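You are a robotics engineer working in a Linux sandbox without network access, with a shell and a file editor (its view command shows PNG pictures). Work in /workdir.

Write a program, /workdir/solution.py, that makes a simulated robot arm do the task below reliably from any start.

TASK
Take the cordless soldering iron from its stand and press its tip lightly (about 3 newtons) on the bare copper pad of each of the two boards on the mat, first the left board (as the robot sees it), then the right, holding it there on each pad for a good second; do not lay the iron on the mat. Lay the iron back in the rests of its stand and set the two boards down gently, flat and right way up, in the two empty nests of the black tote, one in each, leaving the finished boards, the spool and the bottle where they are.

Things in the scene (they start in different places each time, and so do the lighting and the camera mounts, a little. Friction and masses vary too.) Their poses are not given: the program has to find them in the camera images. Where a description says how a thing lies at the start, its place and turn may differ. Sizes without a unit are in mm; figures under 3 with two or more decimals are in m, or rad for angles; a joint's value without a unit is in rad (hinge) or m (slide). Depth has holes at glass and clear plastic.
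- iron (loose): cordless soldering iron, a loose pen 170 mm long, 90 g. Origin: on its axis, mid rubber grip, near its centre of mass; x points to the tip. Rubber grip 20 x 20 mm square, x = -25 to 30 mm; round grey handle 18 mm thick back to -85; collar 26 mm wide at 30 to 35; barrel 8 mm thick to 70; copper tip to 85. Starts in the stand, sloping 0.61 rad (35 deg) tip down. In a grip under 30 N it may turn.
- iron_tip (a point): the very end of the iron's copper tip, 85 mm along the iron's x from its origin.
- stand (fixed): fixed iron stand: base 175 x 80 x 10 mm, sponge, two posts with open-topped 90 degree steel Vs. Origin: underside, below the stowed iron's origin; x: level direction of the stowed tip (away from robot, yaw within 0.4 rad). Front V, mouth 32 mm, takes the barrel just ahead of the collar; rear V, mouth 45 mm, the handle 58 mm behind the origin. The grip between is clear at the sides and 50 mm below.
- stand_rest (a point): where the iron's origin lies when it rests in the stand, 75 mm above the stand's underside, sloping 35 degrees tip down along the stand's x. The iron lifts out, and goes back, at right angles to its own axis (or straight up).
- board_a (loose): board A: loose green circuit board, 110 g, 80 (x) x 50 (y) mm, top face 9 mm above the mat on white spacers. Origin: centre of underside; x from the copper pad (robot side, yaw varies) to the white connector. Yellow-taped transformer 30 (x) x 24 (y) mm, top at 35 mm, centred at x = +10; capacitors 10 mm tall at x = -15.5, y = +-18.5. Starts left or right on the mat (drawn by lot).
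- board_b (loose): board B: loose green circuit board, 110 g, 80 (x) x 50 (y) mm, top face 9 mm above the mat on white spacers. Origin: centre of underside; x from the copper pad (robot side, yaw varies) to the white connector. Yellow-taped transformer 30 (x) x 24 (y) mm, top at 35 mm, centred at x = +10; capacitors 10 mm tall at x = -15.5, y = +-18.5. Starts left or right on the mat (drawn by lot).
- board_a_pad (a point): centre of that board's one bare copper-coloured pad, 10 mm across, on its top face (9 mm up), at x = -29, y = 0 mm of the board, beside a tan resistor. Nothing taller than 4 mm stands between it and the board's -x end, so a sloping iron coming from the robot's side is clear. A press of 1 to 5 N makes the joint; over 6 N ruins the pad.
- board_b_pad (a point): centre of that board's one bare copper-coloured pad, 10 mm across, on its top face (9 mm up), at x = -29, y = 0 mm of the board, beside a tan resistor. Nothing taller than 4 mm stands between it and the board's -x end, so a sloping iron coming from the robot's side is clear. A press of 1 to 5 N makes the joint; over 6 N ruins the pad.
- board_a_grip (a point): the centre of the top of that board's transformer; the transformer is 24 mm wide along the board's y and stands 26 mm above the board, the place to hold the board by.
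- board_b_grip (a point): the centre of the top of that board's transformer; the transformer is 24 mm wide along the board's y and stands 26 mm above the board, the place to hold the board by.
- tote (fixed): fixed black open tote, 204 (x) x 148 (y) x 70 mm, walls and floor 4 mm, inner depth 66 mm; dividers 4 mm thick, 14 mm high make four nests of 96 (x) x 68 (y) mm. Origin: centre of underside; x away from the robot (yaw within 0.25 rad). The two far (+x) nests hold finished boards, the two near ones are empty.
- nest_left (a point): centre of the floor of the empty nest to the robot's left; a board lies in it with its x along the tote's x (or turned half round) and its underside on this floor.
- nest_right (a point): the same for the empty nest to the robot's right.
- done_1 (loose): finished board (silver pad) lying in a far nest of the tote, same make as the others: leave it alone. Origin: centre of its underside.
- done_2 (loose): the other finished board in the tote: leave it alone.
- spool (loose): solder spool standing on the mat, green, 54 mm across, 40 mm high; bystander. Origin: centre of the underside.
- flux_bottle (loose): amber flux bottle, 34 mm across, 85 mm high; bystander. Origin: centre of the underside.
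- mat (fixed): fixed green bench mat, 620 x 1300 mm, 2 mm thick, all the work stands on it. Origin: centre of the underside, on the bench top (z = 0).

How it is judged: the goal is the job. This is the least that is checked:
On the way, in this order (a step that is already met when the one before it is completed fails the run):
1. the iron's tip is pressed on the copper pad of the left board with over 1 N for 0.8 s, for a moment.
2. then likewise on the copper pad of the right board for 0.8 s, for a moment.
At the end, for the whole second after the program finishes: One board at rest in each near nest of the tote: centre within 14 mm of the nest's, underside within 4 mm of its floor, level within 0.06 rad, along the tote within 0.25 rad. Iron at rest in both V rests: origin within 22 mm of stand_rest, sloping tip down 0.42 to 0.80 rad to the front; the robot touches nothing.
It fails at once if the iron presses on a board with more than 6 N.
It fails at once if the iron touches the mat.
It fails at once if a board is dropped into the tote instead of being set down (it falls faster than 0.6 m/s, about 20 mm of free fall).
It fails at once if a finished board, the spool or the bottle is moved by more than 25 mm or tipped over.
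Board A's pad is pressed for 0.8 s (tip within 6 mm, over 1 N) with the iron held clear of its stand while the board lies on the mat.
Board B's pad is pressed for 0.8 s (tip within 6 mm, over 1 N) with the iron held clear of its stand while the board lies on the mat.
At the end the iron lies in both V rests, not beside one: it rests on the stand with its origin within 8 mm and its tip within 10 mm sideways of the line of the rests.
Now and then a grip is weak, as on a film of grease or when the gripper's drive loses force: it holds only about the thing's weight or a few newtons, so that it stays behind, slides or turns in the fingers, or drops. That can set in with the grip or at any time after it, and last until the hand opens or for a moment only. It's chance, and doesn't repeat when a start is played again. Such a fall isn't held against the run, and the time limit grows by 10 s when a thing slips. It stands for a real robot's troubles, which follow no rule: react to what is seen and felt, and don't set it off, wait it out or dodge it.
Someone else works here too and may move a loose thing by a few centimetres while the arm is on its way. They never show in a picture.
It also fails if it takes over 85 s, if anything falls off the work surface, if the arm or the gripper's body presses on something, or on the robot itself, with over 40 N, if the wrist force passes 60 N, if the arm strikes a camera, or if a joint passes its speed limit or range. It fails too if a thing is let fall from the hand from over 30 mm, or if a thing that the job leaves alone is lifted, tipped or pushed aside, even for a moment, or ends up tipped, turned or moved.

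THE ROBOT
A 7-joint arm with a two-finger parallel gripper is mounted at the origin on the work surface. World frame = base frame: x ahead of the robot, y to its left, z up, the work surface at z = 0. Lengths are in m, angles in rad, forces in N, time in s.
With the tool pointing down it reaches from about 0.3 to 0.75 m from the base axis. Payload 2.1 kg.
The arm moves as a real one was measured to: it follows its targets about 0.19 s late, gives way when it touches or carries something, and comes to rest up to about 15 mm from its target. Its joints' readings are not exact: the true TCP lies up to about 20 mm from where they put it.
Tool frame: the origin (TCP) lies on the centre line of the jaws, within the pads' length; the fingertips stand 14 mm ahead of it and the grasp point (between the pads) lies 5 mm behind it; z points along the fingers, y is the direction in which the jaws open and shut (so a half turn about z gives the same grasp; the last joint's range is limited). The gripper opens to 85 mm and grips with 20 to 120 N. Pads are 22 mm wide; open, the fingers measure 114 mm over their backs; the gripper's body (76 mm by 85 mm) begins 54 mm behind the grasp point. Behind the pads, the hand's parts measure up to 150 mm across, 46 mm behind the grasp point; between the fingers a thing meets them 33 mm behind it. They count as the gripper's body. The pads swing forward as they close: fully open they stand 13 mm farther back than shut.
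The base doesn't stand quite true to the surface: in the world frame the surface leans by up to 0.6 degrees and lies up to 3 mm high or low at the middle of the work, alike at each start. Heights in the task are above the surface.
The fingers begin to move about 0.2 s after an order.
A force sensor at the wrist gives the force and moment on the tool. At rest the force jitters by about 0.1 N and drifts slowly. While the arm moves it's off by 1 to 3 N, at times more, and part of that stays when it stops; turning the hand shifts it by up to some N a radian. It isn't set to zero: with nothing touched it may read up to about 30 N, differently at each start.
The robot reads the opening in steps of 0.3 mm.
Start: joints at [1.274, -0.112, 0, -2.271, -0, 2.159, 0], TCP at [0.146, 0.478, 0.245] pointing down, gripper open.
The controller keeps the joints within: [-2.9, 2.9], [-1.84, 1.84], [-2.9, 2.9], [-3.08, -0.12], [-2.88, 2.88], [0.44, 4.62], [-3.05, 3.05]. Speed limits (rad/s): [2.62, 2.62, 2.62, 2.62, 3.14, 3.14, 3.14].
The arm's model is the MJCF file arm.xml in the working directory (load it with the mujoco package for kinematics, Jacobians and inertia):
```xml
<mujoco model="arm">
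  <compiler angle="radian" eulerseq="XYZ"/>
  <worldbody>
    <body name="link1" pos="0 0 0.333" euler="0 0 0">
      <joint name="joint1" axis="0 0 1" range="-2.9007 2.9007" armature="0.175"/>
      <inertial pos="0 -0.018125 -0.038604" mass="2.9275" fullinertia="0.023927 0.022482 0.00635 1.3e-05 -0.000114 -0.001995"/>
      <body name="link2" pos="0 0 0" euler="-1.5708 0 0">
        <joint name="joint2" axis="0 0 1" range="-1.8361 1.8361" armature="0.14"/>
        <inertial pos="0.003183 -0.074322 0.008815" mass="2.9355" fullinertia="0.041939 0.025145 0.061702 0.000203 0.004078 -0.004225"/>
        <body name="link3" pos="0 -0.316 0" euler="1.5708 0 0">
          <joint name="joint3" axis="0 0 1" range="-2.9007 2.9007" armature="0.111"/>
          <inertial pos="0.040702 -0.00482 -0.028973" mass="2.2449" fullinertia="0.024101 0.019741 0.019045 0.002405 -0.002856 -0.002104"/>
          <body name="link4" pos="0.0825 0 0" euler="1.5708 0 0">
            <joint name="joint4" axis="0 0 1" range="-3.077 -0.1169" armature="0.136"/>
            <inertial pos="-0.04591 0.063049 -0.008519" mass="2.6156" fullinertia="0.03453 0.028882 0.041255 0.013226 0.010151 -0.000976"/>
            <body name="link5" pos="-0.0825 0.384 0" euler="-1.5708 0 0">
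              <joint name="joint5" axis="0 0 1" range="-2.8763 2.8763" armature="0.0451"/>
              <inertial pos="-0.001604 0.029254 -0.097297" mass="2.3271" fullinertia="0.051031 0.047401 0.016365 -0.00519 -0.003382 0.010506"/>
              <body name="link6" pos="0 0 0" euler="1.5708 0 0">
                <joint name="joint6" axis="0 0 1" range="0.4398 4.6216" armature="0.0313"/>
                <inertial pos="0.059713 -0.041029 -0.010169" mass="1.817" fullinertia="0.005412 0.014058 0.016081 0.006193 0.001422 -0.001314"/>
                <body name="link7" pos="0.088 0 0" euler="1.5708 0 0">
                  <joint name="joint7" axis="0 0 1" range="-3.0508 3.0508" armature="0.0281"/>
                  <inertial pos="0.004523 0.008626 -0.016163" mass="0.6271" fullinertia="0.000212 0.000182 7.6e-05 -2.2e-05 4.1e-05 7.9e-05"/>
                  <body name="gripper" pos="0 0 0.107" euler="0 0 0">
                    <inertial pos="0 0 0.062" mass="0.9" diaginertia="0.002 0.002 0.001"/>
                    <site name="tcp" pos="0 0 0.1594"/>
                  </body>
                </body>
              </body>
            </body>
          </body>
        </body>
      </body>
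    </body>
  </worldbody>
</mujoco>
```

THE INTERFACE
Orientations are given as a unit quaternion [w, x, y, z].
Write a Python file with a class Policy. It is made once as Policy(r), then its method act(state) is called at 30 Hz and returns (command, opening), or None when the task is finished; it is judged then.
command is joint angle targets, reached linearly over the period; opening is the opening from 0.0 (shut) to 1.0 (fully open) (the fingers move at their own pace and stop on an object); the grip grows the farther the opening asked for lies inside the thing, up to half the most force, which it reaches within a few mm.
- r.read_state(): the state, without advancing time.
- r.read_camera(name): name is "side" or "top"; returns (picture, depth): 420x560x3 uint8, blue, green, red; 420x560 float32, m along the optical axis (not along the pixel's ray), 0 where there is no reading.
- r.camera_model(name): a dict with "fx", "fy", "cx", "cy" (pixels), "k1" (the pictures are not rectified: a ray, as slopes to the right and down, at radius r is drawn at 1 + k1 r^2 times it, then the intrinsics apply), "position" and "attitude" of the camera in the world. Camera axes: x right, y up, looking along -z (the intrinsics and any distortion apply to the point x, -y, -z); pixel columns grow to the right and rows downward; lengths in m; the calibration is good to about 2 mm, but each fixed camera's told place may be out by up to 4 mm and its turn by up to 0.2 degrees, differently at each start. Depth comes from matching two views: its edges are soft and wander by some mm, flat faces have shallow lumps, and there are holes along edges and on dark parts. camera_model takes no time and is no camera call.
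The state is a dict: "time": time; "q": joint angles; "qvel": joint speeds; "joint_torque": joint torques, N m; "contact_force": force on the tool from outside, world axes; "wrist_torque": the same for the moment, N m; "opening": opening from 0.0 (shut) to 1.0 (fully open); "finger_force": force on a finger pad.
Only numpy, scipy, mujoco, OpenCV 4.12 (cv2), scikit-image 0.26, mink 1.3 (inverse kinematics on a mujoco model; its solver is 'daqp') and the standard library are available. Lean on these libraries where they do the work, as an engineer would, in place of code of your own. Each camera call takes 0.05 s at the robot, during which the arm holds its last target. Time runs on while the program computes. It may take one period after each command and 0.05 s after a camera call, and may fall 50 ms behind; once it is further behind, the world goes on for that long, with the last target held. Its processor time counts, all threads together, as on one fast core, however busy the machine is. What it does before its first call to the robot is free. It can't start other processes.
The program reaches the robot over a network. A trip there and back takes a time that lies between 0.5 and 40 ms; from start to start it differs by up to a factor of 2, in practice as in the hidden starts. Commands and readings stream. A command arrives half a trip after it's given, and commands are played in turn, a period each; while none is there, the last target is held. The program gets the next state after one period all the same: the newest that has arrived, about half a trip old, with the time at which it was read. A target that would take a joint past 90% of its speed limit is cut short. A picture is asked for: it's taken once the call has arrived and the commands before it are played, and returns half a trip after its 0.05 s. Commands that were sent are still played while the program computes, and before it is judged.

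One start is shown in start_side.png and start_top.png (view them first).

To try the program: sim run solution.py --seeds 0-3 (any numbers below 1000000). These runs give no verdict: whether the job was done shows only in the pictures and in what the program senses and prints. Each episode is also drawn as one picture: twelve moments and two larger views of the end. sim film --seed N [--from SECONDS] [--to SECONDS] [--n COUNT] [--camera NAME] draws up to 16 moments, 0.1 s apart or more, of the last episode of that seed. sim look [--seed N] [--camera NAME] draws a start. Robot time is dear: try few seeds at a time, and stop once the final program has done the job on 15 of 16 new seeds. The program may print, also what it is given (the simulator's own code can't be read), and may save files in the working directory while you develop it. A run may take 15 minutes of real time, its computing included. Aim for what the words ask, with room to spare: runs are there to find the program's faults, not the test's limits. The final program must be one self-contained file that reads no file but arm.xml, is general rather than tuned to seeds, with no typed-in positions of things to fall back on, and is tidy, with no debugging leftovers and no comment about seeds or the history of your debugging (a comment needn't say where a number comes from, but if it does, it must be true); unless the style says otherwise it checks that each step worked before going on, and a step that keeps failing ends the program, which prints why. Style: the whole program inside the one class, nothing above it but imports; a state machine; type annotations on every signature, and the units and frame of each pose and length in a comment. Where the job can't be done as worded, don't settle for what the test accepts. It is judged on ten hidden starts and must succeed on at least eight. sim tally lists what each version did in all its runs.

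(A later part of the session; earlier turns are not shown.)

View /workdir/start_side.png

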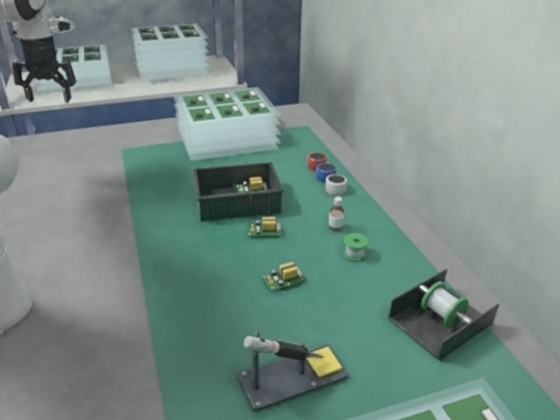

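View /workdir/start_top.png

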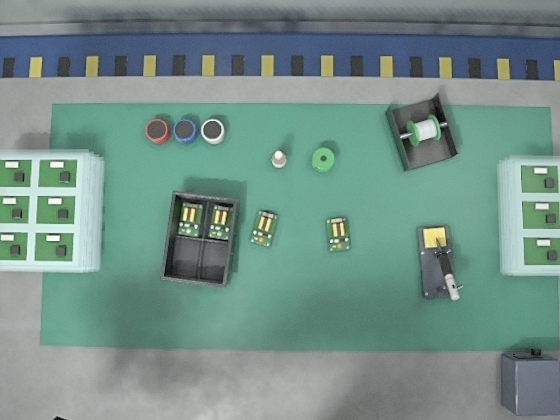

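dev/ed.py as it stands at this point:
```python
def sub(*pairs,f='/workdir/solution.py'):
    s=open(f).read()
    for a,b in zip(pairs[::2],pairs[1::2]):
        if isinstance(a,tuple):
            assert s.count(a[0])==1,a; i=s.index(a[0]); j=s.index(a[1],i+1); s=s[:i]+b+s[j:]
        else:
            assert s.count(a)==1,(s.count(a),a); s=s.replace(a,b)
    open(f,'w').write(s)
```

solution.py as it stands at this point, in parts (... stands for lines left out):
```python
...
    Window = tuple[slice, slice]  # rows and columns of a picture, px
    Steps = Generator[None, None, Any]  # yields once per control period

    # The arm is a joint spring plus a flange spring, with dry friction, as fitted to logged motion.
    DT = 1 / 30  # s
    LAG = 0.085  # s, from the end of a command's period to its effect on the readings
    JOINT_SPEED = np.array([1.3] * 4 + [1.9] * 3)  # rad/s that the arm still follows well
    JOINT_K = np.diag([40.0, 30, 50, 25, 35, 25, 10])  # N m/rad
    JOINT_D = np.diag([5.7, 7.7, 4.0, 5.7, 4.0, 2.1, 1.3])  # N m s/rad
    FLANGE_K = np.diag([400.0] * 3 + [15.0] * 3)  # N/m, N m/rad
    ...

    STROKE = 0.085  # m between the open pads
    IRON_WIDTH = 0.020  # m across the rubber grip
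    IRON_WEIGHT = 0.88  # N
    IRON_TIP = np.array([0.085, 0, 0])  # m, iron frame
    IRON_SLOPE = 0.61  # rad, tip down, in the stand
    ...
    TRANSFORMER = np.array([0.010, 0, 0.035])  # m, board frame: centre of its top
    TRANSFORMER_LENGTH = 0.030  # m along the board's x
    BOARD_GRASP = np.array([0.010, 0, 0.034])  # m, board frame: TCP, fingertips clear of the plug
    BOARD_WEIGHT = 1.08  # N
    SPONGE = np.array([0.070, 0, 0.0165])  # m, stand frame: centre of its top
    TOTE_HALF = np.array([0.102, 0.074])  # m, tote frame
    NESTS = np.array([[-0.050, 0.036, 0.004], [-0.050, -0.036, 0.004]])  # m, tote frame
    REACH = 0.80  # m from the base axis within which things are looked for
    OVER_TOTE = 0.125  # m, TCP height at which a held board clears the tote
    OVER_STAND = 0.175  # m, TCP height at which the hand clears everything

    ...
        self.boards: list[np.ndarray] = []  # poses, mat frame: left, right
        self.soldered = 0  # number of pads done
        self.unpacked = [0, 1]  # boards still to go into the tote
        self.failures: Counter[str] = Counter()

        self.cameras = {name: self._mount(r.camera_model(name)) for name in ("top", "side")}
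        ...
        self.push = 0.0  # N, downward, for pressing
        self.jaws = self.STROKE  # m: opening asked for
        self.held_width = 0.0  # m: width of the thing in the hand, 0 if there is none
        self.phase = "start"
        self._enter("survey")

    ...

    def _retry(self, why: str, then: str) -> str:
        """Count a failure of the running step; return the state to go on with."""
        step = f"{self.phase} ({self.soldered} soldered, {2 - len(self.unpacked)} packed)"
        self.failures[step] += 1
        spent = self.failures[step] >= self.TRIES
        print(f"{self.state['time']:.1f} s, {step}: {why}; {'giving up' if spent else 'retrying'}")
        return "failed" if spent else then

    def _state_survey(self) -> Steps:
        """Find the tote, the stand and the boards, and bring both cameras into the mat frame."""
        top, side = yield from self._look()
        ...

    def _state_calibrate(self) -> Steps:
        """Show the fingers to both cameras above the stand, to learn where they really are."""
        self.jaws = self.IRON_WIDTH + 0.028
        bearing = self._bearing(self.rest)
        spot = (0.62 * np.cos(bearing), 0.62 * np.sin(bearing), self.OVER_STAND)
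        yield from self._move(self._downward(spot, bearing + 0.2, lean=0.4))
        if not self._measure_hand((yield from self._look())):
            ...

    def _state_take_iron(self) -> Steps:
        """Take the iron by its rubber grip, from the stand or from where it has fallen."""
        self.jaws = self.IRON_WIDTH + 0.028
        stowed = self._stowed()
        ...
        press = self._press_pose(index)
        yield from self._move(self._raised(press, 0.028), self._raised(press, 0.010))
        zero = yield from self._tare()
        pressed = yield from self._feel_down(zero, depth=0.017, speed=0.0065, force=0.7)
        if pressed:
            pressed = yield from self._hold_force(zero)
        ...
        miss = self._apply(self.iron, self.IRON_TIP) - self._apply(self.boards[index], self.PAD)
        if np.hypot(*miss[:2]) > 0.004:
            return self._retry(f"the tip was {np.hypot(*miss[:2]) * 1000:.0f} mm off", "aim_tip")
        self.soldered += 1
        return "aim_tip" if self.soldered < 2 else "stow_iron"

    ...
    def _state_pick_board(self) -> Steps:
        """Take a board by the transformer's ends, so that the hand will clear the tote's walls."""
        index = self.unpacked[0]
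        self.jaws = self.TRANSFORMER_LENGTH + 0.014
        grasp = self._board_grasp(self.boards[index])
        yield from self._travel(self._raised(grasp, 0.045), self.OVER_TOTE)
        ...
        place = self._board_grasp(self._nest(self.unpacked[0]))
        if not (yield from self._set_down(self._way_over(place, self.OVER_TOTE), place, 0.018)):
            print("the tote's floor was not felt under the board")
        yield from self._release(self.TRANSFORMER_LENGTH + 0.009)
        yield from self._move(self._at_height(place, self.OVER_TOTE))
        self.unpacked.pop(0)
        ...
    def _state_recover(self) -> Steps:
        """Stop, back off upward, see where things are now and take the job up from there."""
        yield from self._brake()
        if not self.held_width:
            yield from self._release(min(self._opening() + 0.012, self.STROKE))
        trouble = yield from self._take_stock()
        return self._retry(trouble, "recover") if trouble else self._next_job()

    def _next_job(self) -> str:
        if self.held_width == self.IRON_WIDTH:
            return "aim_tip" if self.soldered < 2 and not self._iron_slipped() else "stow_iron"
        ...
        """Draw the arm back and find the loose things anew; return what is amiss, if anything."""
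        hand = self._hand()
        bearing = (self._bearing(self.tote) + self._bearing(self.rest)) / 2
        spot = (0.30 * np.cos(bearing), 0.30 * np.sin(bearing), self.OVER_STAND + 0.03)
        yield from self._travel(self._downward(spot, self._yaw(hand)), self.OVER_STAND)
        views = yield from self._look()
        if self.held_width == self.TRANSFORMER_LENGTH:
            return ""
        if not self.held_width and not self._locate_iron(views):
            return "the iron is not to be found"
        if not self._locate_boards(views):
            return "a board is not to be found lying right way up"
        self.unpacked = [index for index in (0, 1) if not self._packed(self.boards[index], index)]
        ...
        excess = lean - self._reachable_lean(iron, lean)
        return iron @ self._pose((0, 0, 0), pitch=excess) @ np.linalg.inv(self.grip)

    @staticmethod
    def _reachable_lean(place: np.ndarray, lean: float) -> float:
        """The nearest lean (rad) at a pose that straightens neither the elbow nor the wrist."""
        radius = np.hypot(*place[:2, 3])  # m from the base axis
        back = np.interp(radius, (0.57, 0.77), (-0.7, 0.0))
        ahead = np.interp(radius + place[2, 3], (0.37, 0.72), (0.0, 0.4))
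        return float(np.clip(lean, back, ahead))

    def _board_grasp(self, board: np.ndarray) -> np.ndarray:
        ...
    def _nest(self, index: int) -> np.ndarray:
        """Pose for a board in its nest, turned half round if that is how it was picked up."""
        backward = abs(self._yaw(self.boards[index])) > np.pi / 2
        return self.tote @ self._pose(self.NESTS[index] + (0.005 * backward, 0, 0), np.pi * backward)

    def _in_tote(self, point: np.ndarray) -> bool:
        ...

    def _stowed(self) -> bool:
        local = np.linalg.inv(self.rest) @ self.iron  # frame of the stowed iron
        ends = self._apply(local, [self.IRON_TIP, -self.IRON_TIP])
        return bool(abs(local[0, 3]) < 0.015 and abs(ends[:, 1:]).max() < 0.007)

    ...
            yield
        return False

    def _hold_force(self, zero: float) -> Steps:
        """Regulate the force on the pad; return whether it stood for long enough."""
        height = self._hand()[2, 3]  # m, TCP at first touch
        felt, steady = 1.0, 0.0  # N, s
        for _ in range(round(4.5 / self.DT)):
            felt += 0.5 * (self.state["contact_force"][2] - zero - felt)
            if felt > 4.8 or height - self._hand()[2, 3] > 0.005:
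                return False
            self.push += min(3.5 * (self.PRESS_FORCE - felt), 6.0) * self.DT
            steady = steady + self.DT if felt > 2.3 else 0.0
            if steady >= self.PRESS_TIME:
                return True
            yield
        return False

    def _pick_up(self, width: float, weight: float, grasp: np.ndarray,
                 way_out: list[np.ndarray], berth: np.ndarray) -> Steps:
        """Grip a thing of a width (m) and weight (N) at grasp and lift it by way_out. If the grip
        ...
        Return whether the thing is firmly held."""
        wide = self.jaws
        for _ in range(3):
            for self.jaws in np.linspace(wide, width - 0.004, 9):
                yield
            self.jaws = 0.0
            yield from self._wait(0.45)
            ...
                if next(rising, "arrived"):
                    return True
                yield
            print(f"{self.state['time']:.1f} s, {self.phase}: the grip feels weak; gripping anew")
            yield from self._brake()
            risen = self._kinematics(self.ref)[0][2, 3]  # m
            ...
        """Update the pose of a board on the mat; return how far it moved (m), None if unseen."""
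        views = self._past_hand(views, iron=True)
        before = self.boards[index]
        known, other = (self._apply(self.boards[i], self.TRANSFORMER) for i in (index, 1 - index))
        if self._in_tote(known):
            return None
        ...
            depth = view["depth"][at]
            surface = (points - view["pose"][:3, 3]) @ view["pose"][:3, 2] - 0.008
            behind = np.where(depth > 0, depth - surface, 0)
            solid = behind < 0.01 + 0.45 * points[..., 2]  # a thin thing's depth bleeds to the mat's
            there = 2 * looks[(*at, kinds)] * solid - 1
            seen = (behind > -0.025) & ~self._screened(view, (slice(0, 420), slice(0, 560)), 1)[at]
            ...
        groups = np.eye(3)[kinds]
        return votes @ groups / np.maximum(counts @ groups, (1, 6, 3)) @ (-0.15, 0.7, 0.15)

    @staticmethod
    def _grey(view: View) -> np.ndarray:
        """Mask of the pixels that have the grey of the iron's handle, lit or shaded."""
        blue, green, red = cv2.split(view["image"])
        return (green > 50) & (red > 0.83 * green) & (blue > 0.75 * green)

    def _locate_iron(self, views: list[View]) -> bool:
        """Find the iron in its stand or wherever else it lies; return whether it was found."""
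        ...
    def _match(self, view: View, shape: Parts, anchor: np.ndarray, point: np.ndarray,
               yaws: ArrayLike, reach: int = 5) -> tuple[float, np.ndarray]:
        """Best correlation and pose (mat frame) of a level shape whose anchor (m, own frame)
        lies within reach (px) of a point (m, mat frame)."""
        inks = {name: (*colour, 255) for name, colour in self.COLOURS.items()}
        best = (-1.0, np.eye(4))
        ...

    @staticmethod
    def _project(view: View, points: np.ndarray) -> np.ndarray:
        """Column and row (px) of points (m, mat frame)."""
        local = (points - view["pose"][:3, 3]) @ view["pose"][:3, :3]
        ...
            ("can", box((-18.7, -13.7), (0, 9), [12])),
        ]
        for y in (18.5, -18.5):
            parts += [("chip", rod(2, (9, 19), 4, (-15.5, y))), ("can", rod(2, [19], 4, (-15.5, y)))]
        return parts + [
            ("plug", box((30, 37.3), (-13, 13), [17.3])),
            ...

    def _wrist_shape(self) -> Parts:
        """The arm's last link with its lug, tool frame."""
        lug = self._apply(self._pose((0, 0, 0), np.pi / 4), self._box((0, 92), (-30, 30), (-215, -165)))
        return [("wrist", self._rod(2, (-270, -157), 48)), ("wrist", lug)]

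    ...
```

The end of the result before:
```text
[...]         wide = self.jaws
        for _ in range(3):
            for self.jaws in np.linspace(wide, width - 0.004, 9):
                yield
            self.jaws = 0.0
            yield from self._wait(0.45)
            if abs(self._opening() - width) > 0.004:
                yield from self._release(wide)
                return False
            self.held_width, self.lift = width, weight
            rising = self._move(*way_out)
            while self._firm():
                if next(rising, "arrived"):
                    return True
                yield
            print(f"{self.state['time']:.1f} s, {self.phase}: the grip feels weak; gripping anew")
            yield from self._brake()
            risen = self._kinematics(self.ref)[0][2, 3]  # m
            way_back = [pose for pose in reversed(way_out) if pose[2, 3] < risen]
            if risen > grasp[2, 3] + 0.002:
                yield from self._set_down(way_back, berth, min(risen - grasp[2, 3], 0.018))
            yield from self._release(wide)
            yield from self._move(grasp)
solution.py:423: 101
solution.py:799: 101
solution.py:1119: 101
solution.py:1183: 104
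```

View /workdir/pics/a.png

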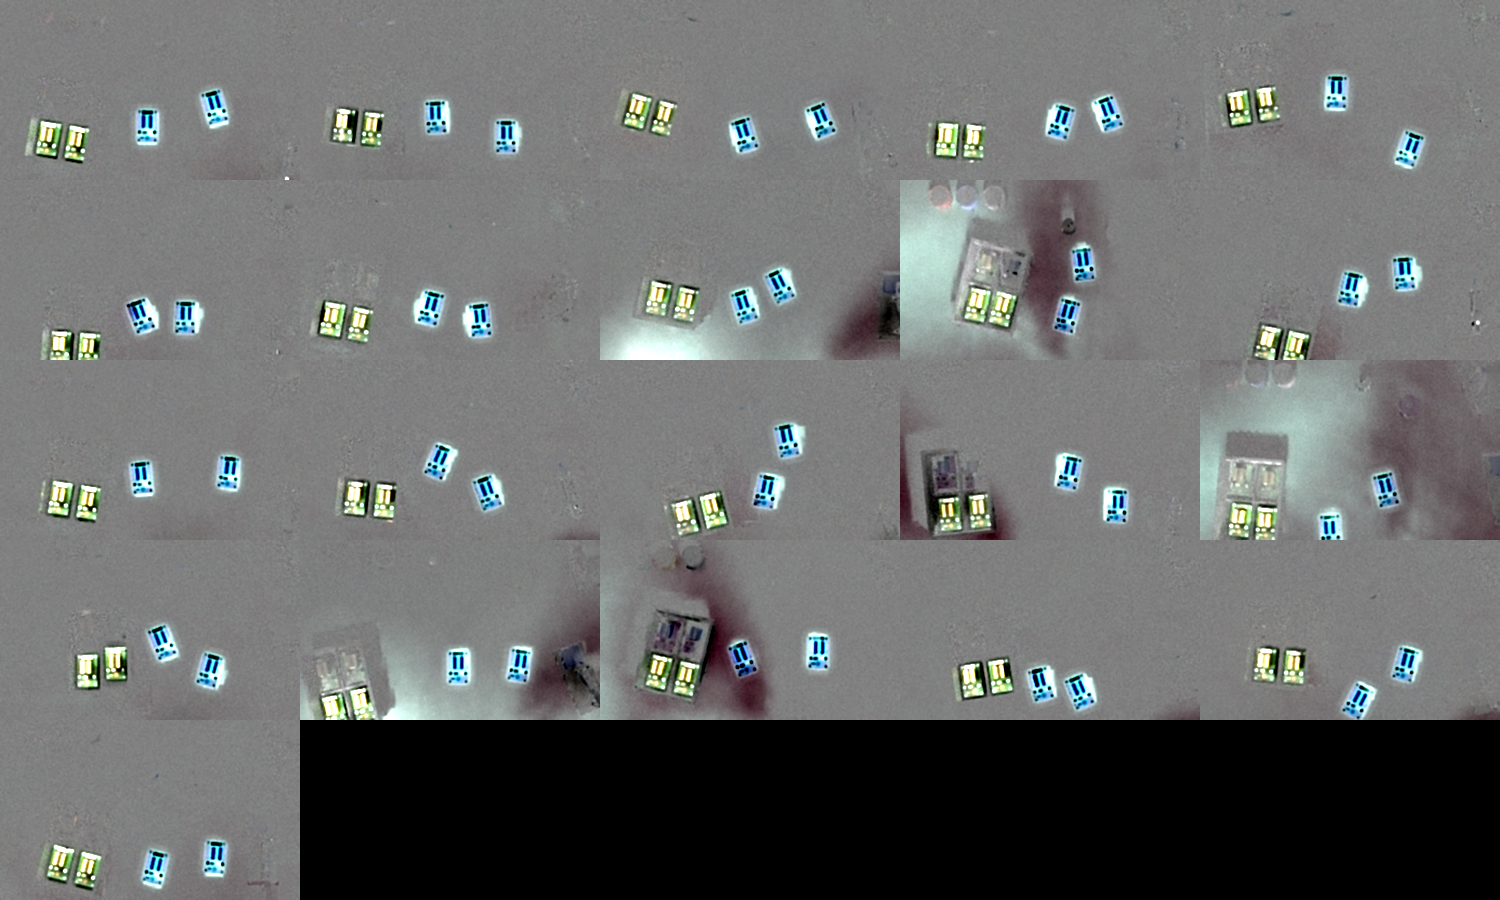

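```bash
cd /workdir; python - <<'E'
import sys,re; sys.path.insert(0,'dev')
from ed import sub
sub('''    # The arm is a joint spring plus a flange spring, with dry friction, as fitted to logged motion.
    DT = 1 / 30  # s
''','''    DT = 1 / 30  # s

    # The servo's model of the arm: joint springs plus a spring at the flange, with dry friction.
''',
"    IRON_WEIGHT =","    IRON_JAWS = 0.048  # m between the pads before taking the iron and after leaving it\n    IRON_WEIGHT =",
"    BOARD_WEIGHT =","    BOARD_JAWS = 0.044  # m between the pads before taking a board\n    NEST_JAWS = 0.039  # m between the pads after leaving a board: clears the tote's wall\n    BOARD_WEIGHT =",
"    OVER_TOTE =","    SHOW_RADIUS = 0.62  # m from the base axis at which the hand can lean to show its fingers\n    PARK_RADIUS = 0.30  # m from the base axis at which the arm hides nothing\n    HOVER = 0.045  # m above a grasp, for a last look\n    OVER_TOTE =",
"self.TRANSFORMER_LENGTH + 0.014","self.BOARD_JAWS","self.TRANSFORMER_LENGTH + 0.009","self.NEST_JAWS",
"spot = (0.62 * np.cos(bearing), 0.62 * np.sin(bearing), self.OVER_STAND)","spot = self._polar(self.SHOW_RADIUS, bearing, self.OVER_STAND)",
"spot = (0.30 * np.cos(bearing), 0.30 * np.sin(bearing), self.OVER_STAND + 0.03)","spot = self._polar(self.PARK_RADIUS, bearing, self.OVER_STAND + 0.03)",
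'''    @staticmethod
    def _apply(''','''    @staticmethod
    def _polar(radius: float, bearing: float, height: float) -> np.ndarray:
        """The point (m, mat frame) at a radius (m) and bearing (rad) from the base axis."""
        return np.array([radius * np.cos(bearing), radius * np.sin(bearing), height])

    @staticmethod
    def _apply(''',
'''            for self.jaws in np.linspace(wide, width - 0.004, 9):
''','''            for opening in np.linspace(wide, width - 0.004, 9):  # m
                self.jaws = opening
''',
("        pressed = yield from self._feel_down","        self.soldered += 1"),'''        force = 0.0  # N
        if (yield from self._feel_down(zero, depth=0.017, speed=0.0065, force=0.7)):
            force = yield from self._hold_force(zero)
        views = self._snap() if force else []
        self.push = 0.0
        off = (0, 0, 0.03) - 0.004 * self.boards[index][:3, 0]  # m, mat frame
        yield from self._move(self._nudge(press, off))
        if not force:
            return self._retry("no steady force built up on the pad", "stow_iron")
        if not self._measure_held_iron(views) or self._track_board(views, index) is None:
            return self._retry("the tip was not seen on the pad", "aim_tip")
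        tip = self._apply(self.iron, self.IRON_TIP)  # m, mat frame
        miss = np.hypot(*(tip - self._apply(self.boards[index], self.PAD))[:2])  # m
        if miss > 0.004:
            return self._retry(f"the tip was {miss * 1000:.1f} mm off the pad's centre", "aim_tip")
        self._report(f"{force:.1f} N on pad {index + 1}, {miss * 1000:.1f} mm from its centre")
''',
("    def _hold_force","    def _pick_up"),'''    def _hold_force(self, zero: float) -> Steps:
        """Regulate the force on the pad; return its mean (N), or 0 if it would not stand."""
        height = self._hand()[2, 3]  # m, mat frame: TCP at first touch
        felt, steady = 1.0, []  # N
        for _ in range(round(4.5 / self.DT)):
            felt += 0.5 * (self.state["contact_force"][2] - zero - felt)
            if felt > 4.8 or height - self._hand()[2, 3] > 0.005:
                break
            self.push += min(3.5 * (self.PRESS_FORCE - felt), 6.0) * self.DT
            steady = [*steady, felt] if felt > 2.3 else []
            if len(steady) * self.DT >= self.PRESS_TIME:
                return np.mean(steady)
            yield
        return 0.0

''',
('''        step = f"{self.phase} (''','''        return "failed" if spent'''),'''        step = (self.phase, self.soldered, len(self.unpacked))
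        self.failures[step] += 1
        spent = self.failures[step] >= self.TRIES
        self._report(f"{why}; {'giving up' if spent else 'retrying'}")
''',"Counter[str]","Counter[tuple[str, int, int]]",
"    def _state_survey",'''    def _report(self, news: str) -> None:
        print(f"{self.state['time']:.1f} s, {self.phase}: {news}")

    def _state_survey''',
'''print(f"{self.state['time']:.1f} s, {self.phase}: the grip feels weak; gripping anew")''','''self._report("the grip feels weak; gripping anew")''',
'''        if not self.held_width and not self._locate_iron(views):
            return "the iron is not to be found"
''','''        if not self.held_width:
            if not self._locate_iron(views):
                return "the iron is not to be found"
            if not self._stowed():
                return ""  # it may lie across a board, so it is fetched first
''',
'''        return self.tote @ self._pose(self.NESTS[index] + (0.005 * backward, 0, 0), np.pi * backward)''',
'''        centre = self.NESTS[index] + (0.005 * backward, 0, 0)  # m, tote frame
        return self.tote @ self._pose(centre, np.pi * backward)''',
"# a thin thing's depth bleeds to the mat's","# m: thin things blur into the mat",
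'''            parts += [("chip", rod(2, (9, 19), 4, (-15.5, y))), ("can", rod(2, [19], 4, (-15.5, y)))]''',
'''            parts.append(("chip", rod(2, (9, 19), 4, (-15.5, y))))
            parts.append(("can", rod(2, [19], 4, (-15.5, y))))''',
'''        lug = self._apply(self._pose((0, 0, 0), np.pi / 4), self._box((0, 92), (-30, 30), (-215, -165)))''',
'''        lug = self._box((0, 92), (-30, 30), (-215, -165))
        lug = self._apply(self._pose((0, 0, 0), np.pi / 4), lug)''',
'''        self.phase = "start"''','''        self.phase = self.last_phase = "start"''')
s=open('solution.py').read().replace("self.IRON_WIDTH + 0.028","self.IRON_JAWS").replace('print("','self._report("')
PM="pose, mat frame (m)"; MM="m, mat frame"
notes={r'(grasp|press|short|stow|place|clear|berth|hand|start|before|board|iron|level|tilted|base|fix) = (self\.|iron @)':PM,
 r'(spot|point|pad|away|eye|cloud) = ':MM, r'known, other = ':MM, r'(way_out|way_back|poses) = (\[|np\.tile)':"poses, mat frame (m)", r'points = (self\._cloud|poses)':MM,
 r'(spread|both|snug) = (np\.diag|block)':"m^2, rad^2", r'steps = \[':"m, rad", r'wide = ':'m', r'(lean|excess|easy_slope|bearing) = ':'rad', r'surface = ':'m',
 r'if moved (>|is not None and)':'m', r'if abs\(self\._opening|if self\._opening\(\) <|unmoved = |sponge = |apart = |if apart|if risen >|yield from self\._move\(self\._raised|if not \(yield from self\._set_down|if np\.linalg\.norm\(self\._gap':'m', r'ends = self':'m, same frame'}
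out=[]
for l in s.split('\n'):
    for k,v in notes.items():
        if '#' not in l and re.match(k,l.strip()) and l.count('(')+l.count('[')==l.count(')')+l.count(']'):
            if len(l)+4+len(v)<=100: l+='  # '+v
            else: print('no room',l)
    out.append(l)
open('solution.py','w').write('\n'.join(out))
E
awk 'length>100{print NR": "$0}' solution.py; sed -n 284,362p solution.py; sed -n 630,830p solution.py
python - <<'E'
import ast
t=ast.parse(open('/workdir/solution.py').read()); print([type(n).__name__ for n in t.body])
src=open('/workdir/solution.py').read()
for n in ast.walk(t):
    if isinstance(n,ast.Lambda): print('lambda')
    if isinstance(n,ast.FunctionDef):
        if n.returns is None or any(a.annotation is None and a.arg!='self' for a in n.args.args): print('unannotated',n.name)
        if src.count(n.name)<2 and not n.name.startswith(('_state','__')): print('unused',n.name)
E
```

```text
no room         poses = [self._fit_flat([top], shape, pose) for shape, pose in zip(shapes, boards + stands)]
no room         grasp = self._downward(spot, self._yaw(self.iron), self._reachable_lean(self.iron, lean))
no room         short = self._nudge(press, (0, 0, 0.03) - 0.03 * self.boards[index][:3, 0])
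no room         if not (yield from self._set_down(self._way_over(place, self.OVER_TOTE), place, 0.018)):
no room                 iron = self._pose(pad, yaw, slope) @ self._pose(-self.IRON_TIP)
no room             way_back = [pose for pose in reversed(way_out) if pose[2, 3] < risen]
no room         fix = self._nudge(np.eye(4), (0, 0, -plane[2], -plane[1], plane[0], 0))
no room         known, other = (self._apply(self.boards[i], self.TRANSFORMER) for i in (index, 1 - index))
no room         tilted = self._fit_flat([view], self.board_parts, level, tilting=True)
no room                 spot = self._cast(view, self._project(view, point) + shift, point[2])
            return self._retry("the tip was not seen on the pad", "aim_tip")
        tip = self._apply(self.iron, self.IRON_TIP)  # m, mat frame
        miss = np.hypot(*(tip - self._apply(self.boards[index], self.PAD))[:2])  # m
        if miss > 0.004:
            return self._retry(f"the tip was {miss * 1000:.1f} mm off the pad's centre", "aim_tip")
        self._report(f"{force:.1f} N on pad {index + 1}, {miss * 1000:.1f} mm from its centre")
        self.soldered += 1
        return "aim_tip" if self.soldered < 2 else "stow_iron"

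    def _state_stow_iron(self) -> Steps:
        """Lay the iron in the Vs with its collar just behind the front one, and let go."""
        away = 0.03 * self.rest[:3, 2] + (0, 0, 0.015)  # m, mat frame
        yield from self._travel(self._nudge(self._stow_pose(), away), self.OVER_STAND)
        if not self._measure_held_iron((yield from self._look())):
            return self._retry("the iron is not to be seen in the hand", "stow_iron")
        stow = self._stow_pose()  # pose, mat frame (m)
        if not (yield from self._set_down([self._nudge(stow, away)], stow, 0.009)):  # m
            self._report("the stand was not felt under the iron")
        yield from self._release(self.IRON_JAWS)
        yield from self._move(self._at_height(stow, self.OVER_STAND))
        if not self._locate_iron((yield from self._look())) or not self._stowed():
            return self._retry("the iron is not in both rests", "recover")
        return self._next_job()

    def _state_pick_board(self) -> Steps:
        """Take a board by the transformer's ends, so that the hand will clear the tote's walls."""
        index = self.unpacked[0]
        self.jaws = self.BOARD_JAWS
        grasp = self._board_grasp(self.boards[index])  # pose, mat frame (m)
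        yield from self._travel(self._raised(grasp, 0.045), self.OVER_TOTE)
        moved = self._track_board((yield from self._look()), index)
        just_seen = self.last_phase in ("recover", "inspect")
        if moved is None and not just_seen:
            return self._retry("the board is not to be seen", "recover")
        if moved is not None and moved > 0.004:  # m
            return self._retry("the board has moved", "pick_board")
        yield from self._move(self._raised(grasp, 0.025), grasp)  # m
        way_out = [self._at_height(grasp, self.OVER_TOTE)]  # poses, mat frame (m)
        width, weight = self.TRANSFORMER_LENGTH, self.BOARD_WEIGHT
        if not (yield from self._pick_up(width, weight, grasp, way_out, grasp)):
            return self._retry("the fingers got no hold of the transformer", "recover")
        return "place_board"

    def _state_place_board(self) -> Steps:
        """Carry the board to its nest, lower it until the floor is felt, and let go."""
        place = self._board_grasp(self._nest(self.unpacked[0]))  # pose, mat frame (m)
        if not (yield from self._set_down(self._way_over(place, self.OVER_TOTE), place, 0.018)):
            self._report("the tote's floor was not felt under the board")
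        yield from self._release(self.NEST_JAWS)
        yield from self._move(self._at_height(place, self.OVER_TOTE))
        self.unpacked.pop(0)
        return self._next_job()

    def _state_inspect(self) -> Steps:
        """Get out of the cameras' way and check the finished job."""
        if self.state["time"] > self.TIME_LIMIT - 5:
            self._report("all steps are done, but there is no time left to inspect the tote")
            return "done"
        trouble = yield from self._take_stock()
        if trouble:
            return self._retry(trouble, "inspect")
        if self._next_job() != "inspect":
            return self._retry("something is out of place", self._next_job())
        self._report("both pads pressed, the iron stowed, both boards packed")
        return "done"

    def _state_recover(self) -> Steps:
        """Stop, back off upward, see where things are now and take the job up from there."""
        yield from self._brake()
        if not self.held_width:
            yield from self._release(min(self._opening() + 0.012, self.STROKE))
        trouble = yield from self._take_stock()
        return self._retry(trouble, "recover") if trouble else self._next_job()

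    def _next_job(self) -> str:
        if self.held_width == self.IRON_WIDTH:
            return "aim_tip" if self.soldered < 2 and not self._iron_slipped() else "stow_iron"
        if self.held_width:
            return "place_board"
                yield
            self._report("the grip feels weak; gripping anew")
            yield from self._brake()
            risen = self._kinematics(self.ref)[0][2, 3]  # m
            way_back = [pose for pose in reversed(way_out) if pose[2, 3] < risen]
            if risen > grasp[2, 3] + 0.002:  # m
                yield from self._set_down(way_back, berth, min(risen - grasp[2, 3], 0.018))
            yield from self._release(wide)
            yield from self._move(grasp)
        return False

    def _set_down(self, way: list[np.ndarray], berth: np.ndarray, margin: float) -> Steps:
        """Go by a way to a margin (m) above a TCP pose (mat frame), then sink slowly.
        Return whether the load was felt to land."""
        yield from self._move(*way, self._raised(berth, margin))
        zero = yield from self._tare()
        speed = np.clip(margin / 0.9, 0.01, 0.02)  # m/s
        return (yield from self._feel_down(zero, depth=margin + 0.01, speed=speed, force=2.2))

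    def _release(self, opening: float) -> Steps:
        """Stop pushing and open the fingers to an opening (m)."""
        self.held_width = self.lift = 0.0
        self.jaws = opening
        yield from self._move(self._hand())
        yield from self._wait(0.35)

    # ------------------------------------------------------------------ finding things

    def _look(self) -> Steps:
        """Let the arm come to rest; return the top and side views."""
        yield from self._wait(0.2)
        return self._snap()

    def _snap(self) -> list[View]:
        views = []
        for name, camera in self.cameras.items():
            picture, depth = self.robot.read_camera(name)
            image = cv2.GaussianBlur(picture.astype(np.float32), (3, 3), 0.6)
            views.append(dict(camera, image=image, depth=depth))
        self.state = self.robot.read_state()
        screen = self._placed(self._wrist_shape(), self._hand())  # parts in front of the subject
        return [dict(view, q=self.state["q"], gap=self._opening(), screen=screen) for view in views]

    def _past_hand(self, views: list[View], iron: bool = False) -> list[View]:
        """The views with the hand, and if asked the iron, masked out."""
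        hand = self._kinematics(views[0]["q"])[0]  # pose, mat frame (m)
        screen = self._placed(self._hand_shape(views[0]["gap"], []), hand)
        if iron:
            screen += self._placed(self.iron_parts, self.iron)
        return [dict(view, screen=view["screen"] + screen) for view in views]

    def _level(self, view: View) -> None:
        """Correct a camera's pose so that it sees the mat at z = 0."""
        points = self._cloud(view)[::2, ::2].reshape(-1, 3).astype(float)  # m, mat frame
        x, y, z = points.T
        points = points[(abs(z) < 0.025) & (x > 0.28) & (np.hypot(x, y) < self.REACH)]
        for _ in range(4):
            basis = np.c_[points[:, :2], np.ones(len(points))]
            plane = np.linalg.lstsq(basis, points[:, 2], rcond=None)[0]
            error = basis @ plane - points[:, 2]
            points = points[abs(error) < 2.2 * error.std()]
        fix = self._nudge(np.eye(4), (0, 0, -plane[2], -plane[1], plane[0], 0))
        view["pose"][:] = fix @ view["pose"]

    def _register(self, view: View, shapes: list[Parts], poses: list[np.ndarray]) -> bool:
        """Correct a levelled camera's pose so that it sees things at their known poses
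        (mat frame); return whether it saw enough of them for that."""
        seen, known = [], []  # m, as x + iy
        for shape, pose in zip(shapes, poses):
            score, rough = self._match(view, shape, np.zeros(3), pose[:3, 3], [self._yaw(pose)], 10)
            if score > 0.35:
                seen.append(complex(*self._fit_flat([view], shape, rough)[:2, 3]))
                known.append(complex(*pose[:2, 3]))
        if len(seen) < 2:
            return False
        factor, shift = np.polyfit(seen, known, 1)
        if abs(factor - 1) > 0.025:
            return False
        eye = view["pose"][:3, 3]  # m, mat frame
        foot = factor * complex(*eye[:2]) + shift
        move = (foot.real, foot.imag, eye[2] * abs(factor)) - eye
        view["pose"][:] = self._nudge(view["pose"], [*move, 0, 0, np.angle(factor)])
        return True

    def _find_tote(self, view: View) -> tuple[float, np.ndarray]:
        """Share of the tote's rim that is seen, and the tote's pose (mat frame)."""
        cell, half = 0.005, 30  # m, cells
        cloud = self._cloud(view)  # m, mat frame
        rim = cloud[(abs(cloud[..., 2] - 0.062) < 0.023) & (view["image"].max(2) < 150)]
        edges = np.arange(-self.REACH, self.REACH, cell)
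        grid = (np.histogram2d(rim[:, 0], rim[:, 1], edges)[0] > 0).astype(np.float32)
        cells = np.dstack(np.mgrid[-half:half + 1, -half:half + 1]) * cell
        best = (0.0, np.eye(4))
        for yaw in np.arange(-0.35, 0.36, 0.05):
            outside = (abs(cells @ self._pose((0, 0, 0), yaw)[:2, :2]) - self.TOTE_HALF).max(2)
            ring = (abs(outside + 0.002) < 0.006).astype(np.float32)
            scores = cv2.matchTemplate(grid, ring / ring.sum(), cv2.TM_CCORR)
            _, score, _, (column, row) = cv2.minMaxLoc(scores)
            if score > best[0]:
                best = (score, self._pose([*edges[[row + half, column + half]] + cell / 2, 0], yaw))
        tint = view["image"] / (view["image"].mean(2, keepdims=True) + 1) - 1  # the same in shadow
        unlit = dict(view, image=np.clip(100 + 300 * tint, 0, 255))
        return best[0], self._fit_flat([unlit], self._tote_shape(), best[1])

    def _yellow_spots(self, view: View) -> list[np.ndarray]:
        """Centres (px) of patches that may be a transformer or the sponge."""
        blue, green, red = cv2.split(view["image"])
        mask = ((red - blue > 25) & (green - blue > 25) & (red > 0.85 * green)).astype(np.uint8)
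        mask = cv2.morphologyEx(mask, cv2.MORPH_CLOSE, np.ones((5, 5)))
        _, _, stats, centres = cv2.connectedComponentsWithStats(mask)
        return [c for c, area in zip(centres, stats[:, cv2.CC_STAT_AREA]) if 25 < area < 1500]

    def _track_board(self, views: list[View], index: int) -> float | None:
        """Update the pose of a board on the mat; return how far it moved (m), None if unseen."""
        views = self._past_hand(views, iron=True)
        before = self.boards[index]  # pose, mat frame (m)
        known, other = (self._apply(self.boards[i], self.TRANSFORMER) for i in (index, 1 - index))
        if self._in_tote(known):
            return None
        found = []
        for view in views:
            yaws = self._yaw(before) + np.arange(-0.45, 0.46, 0.15)
            found.append(self._match(view, self.board_parts, self.TRANSFORMER, known, yaws[3:4]))
            for pixel in self._yellow_spots(view):
                point = self._cast(view, pixel, 0.026) + (0, 0, 0.009)  # m, mat frame
                apart = np.linalg.norm(point - other) > 0.04 and not self._in_tote(point)  # m
                if apart and np.linalg.norm(point - known) < 0.08:  # m
                    found.append(self._match(view, self.board_parts, self.TRANSFORMER, point, yaws))
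        score, pose = max(found, key=itemgetter(0))
        unmoved = np.linalg.norm(self._gap(before, pose)[:3]) < 0.005  # m
        if score < (0.35 if unmoved else 0.47):
            return None
        self.boards[index] = self._fit_flat(views, self.board_parts, pose)
        return float(np.linalg.norm(self._gap(before, self.boards[index])[:3]))

    def _locate_boards(self, views: list[View]) -> bool:
        """Find both boards anywhere but in the far nests; return whether they lie right way up."""
        top = self._past_hand(views)[0]
        heights = cv2.medianBlur(self._cloud(top)[..., 2].copy(), 5)
        found = []
        for pixel in self._yellow_spots(top):
            point = self._cast(top, pixel, self.TRANSFORMER[2])  # m, mat frame
            floor = self.NESTS[0, 2] if self._in_tote(point) else 0.0  # m
            rise = heights[round(pixel[1]), round(pixel[0])] - self.TRANSFORMER[2] - floor  # m
            rise = rise if 0.007 < rise < 0.08 else 0.0
            finished = floor and not rise and self._apply(np.linalg.inv(self.tote), point)[0] > 0.02
            sponge = np.linalg.norm(point - self._apply(self.stand, self.SPONGE)) < 0.035  # m
            if finished or sponge or np.hypot(*point[:2]) > self.REACH:
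                continue
            point = self._cast(top, pixel, self.TRANSFORMER[2] + floor + rise)  # m, mat frame
            yaws = np.arange(-np.pi, np.pi, 0.15)
            score, pose = self._match(top, self.board_parts, self.TRANSFORMER, point, yaws)
            if score > (0.45 if floor else 0.58):
                found.append((score, pose))
        found.sort(key=itemgetter(0), reverse=True)
        if len(found) < 2:
            return False
        one, two = (self._fit_board(top, pose) for _, pose in found[:2])
        if one[1, 3] < two[1, 3]:
            one, two = two, one
        swap = self._packed(one, 1) or self._packed(two, 0)
        self.boards = [two, one] if swap else [one, two]
        return True

    def _fit_board(self, view: View, rough: np.ndarray) -> np.ndarray:
        """Pose (mat frame) of a board that may lie level or with one edge propped up."""
        level = self._fit_flat([view], self.board_parts, rough)  # pose, mat frame (m)
        tilted = self._fit_flat([view], self.board_parts, level, tilting=True)
        if np.hypot(*tilted[2, :2]) < 0.12:
            return level
        floor = self.NESTS[0, 2] * self._in_tote(level[:3, 3])  # m
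        return self._at_height(tilted, max(level[2, 3], floor + abs(tilted[2, :2]) @ (0.04, 0.025)))

    def _iron_scores(self, views: list[View], poses: np.ndarray) -> np.ndarray:
        """How well colour and depth bear out the iron at each pose (mat frame), from -1 to 1."""
        along = np.array([-92, -80, -70, -62, -46, -40, -29, -20, -10, 0, 10, 20, 30]) / 1000  # m
        kinds = np.digitize(along, (-0.085, -0.025))  # past the end, handle, grip
        points = poses[:, None, :3, 3] + along[:, None] * poses[:, None, :3, 0]  # m, mat frame
        votes, counts = 0.0, 0
        for view in self._past_hand(views):
            pixels = np.round(self._project(view, points)).astype(int)
            at = pixels[..., 1].clip(0, 419), pixels[..., 0].clip(0, 559)
            grey, dark = self._grey(view), view["image"][..., 1] < 80
            looks = cv2.GaussianBlur(np.dstack([grey, grey, dark]).astype(np.float32), (0, 0), 1.3)
            depth = view["depth"][at]
            surface = (points - view["pose"][:3, 3]) @ view["pose"][:3, 2] - 0.008  # m
            behind = np.where(depth > 0, depth - surface, 0)
            solid = behind < 0.01 + 0.45 * points[..., 2]  # m: thin things blur into the mat
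            there = 2 * looks[(*at, kinds)] * solid - 1
            seen = (behind > -0.025) & ~self._screened(view, (slice(0, 420), slice(0, 560)), 1)[at]
            votes, counts = votes + there * seen, counts + seen
        groups = np.eye(3)[kinds]
        return votes @ groups / np.maximum(counts @ groups, (1, 6, 3)) @ (-0.15, 0.7, 0.15)

    @staticmethod
    def _grey(view: View) -> np.ndarray:
        """Mask of the pixels that have the grey of the iron's handle, lit or shaded."""
        blue, green, red = cv2.split(view["image"])
        return (green > 50) & (red > 0.83 * green) & (blue > 0.75 * green)

    def _locate_iron(self, views: list[View]) -> bool:
['ImportFrom', 'ImportFrom', 'ImportFrom', 'ImportFrom', 'Import', 'Import', 'Import', 'Import', 'ImportFrom', 'ImportFrom', 'ImportFrom', 'ClassDef']
```

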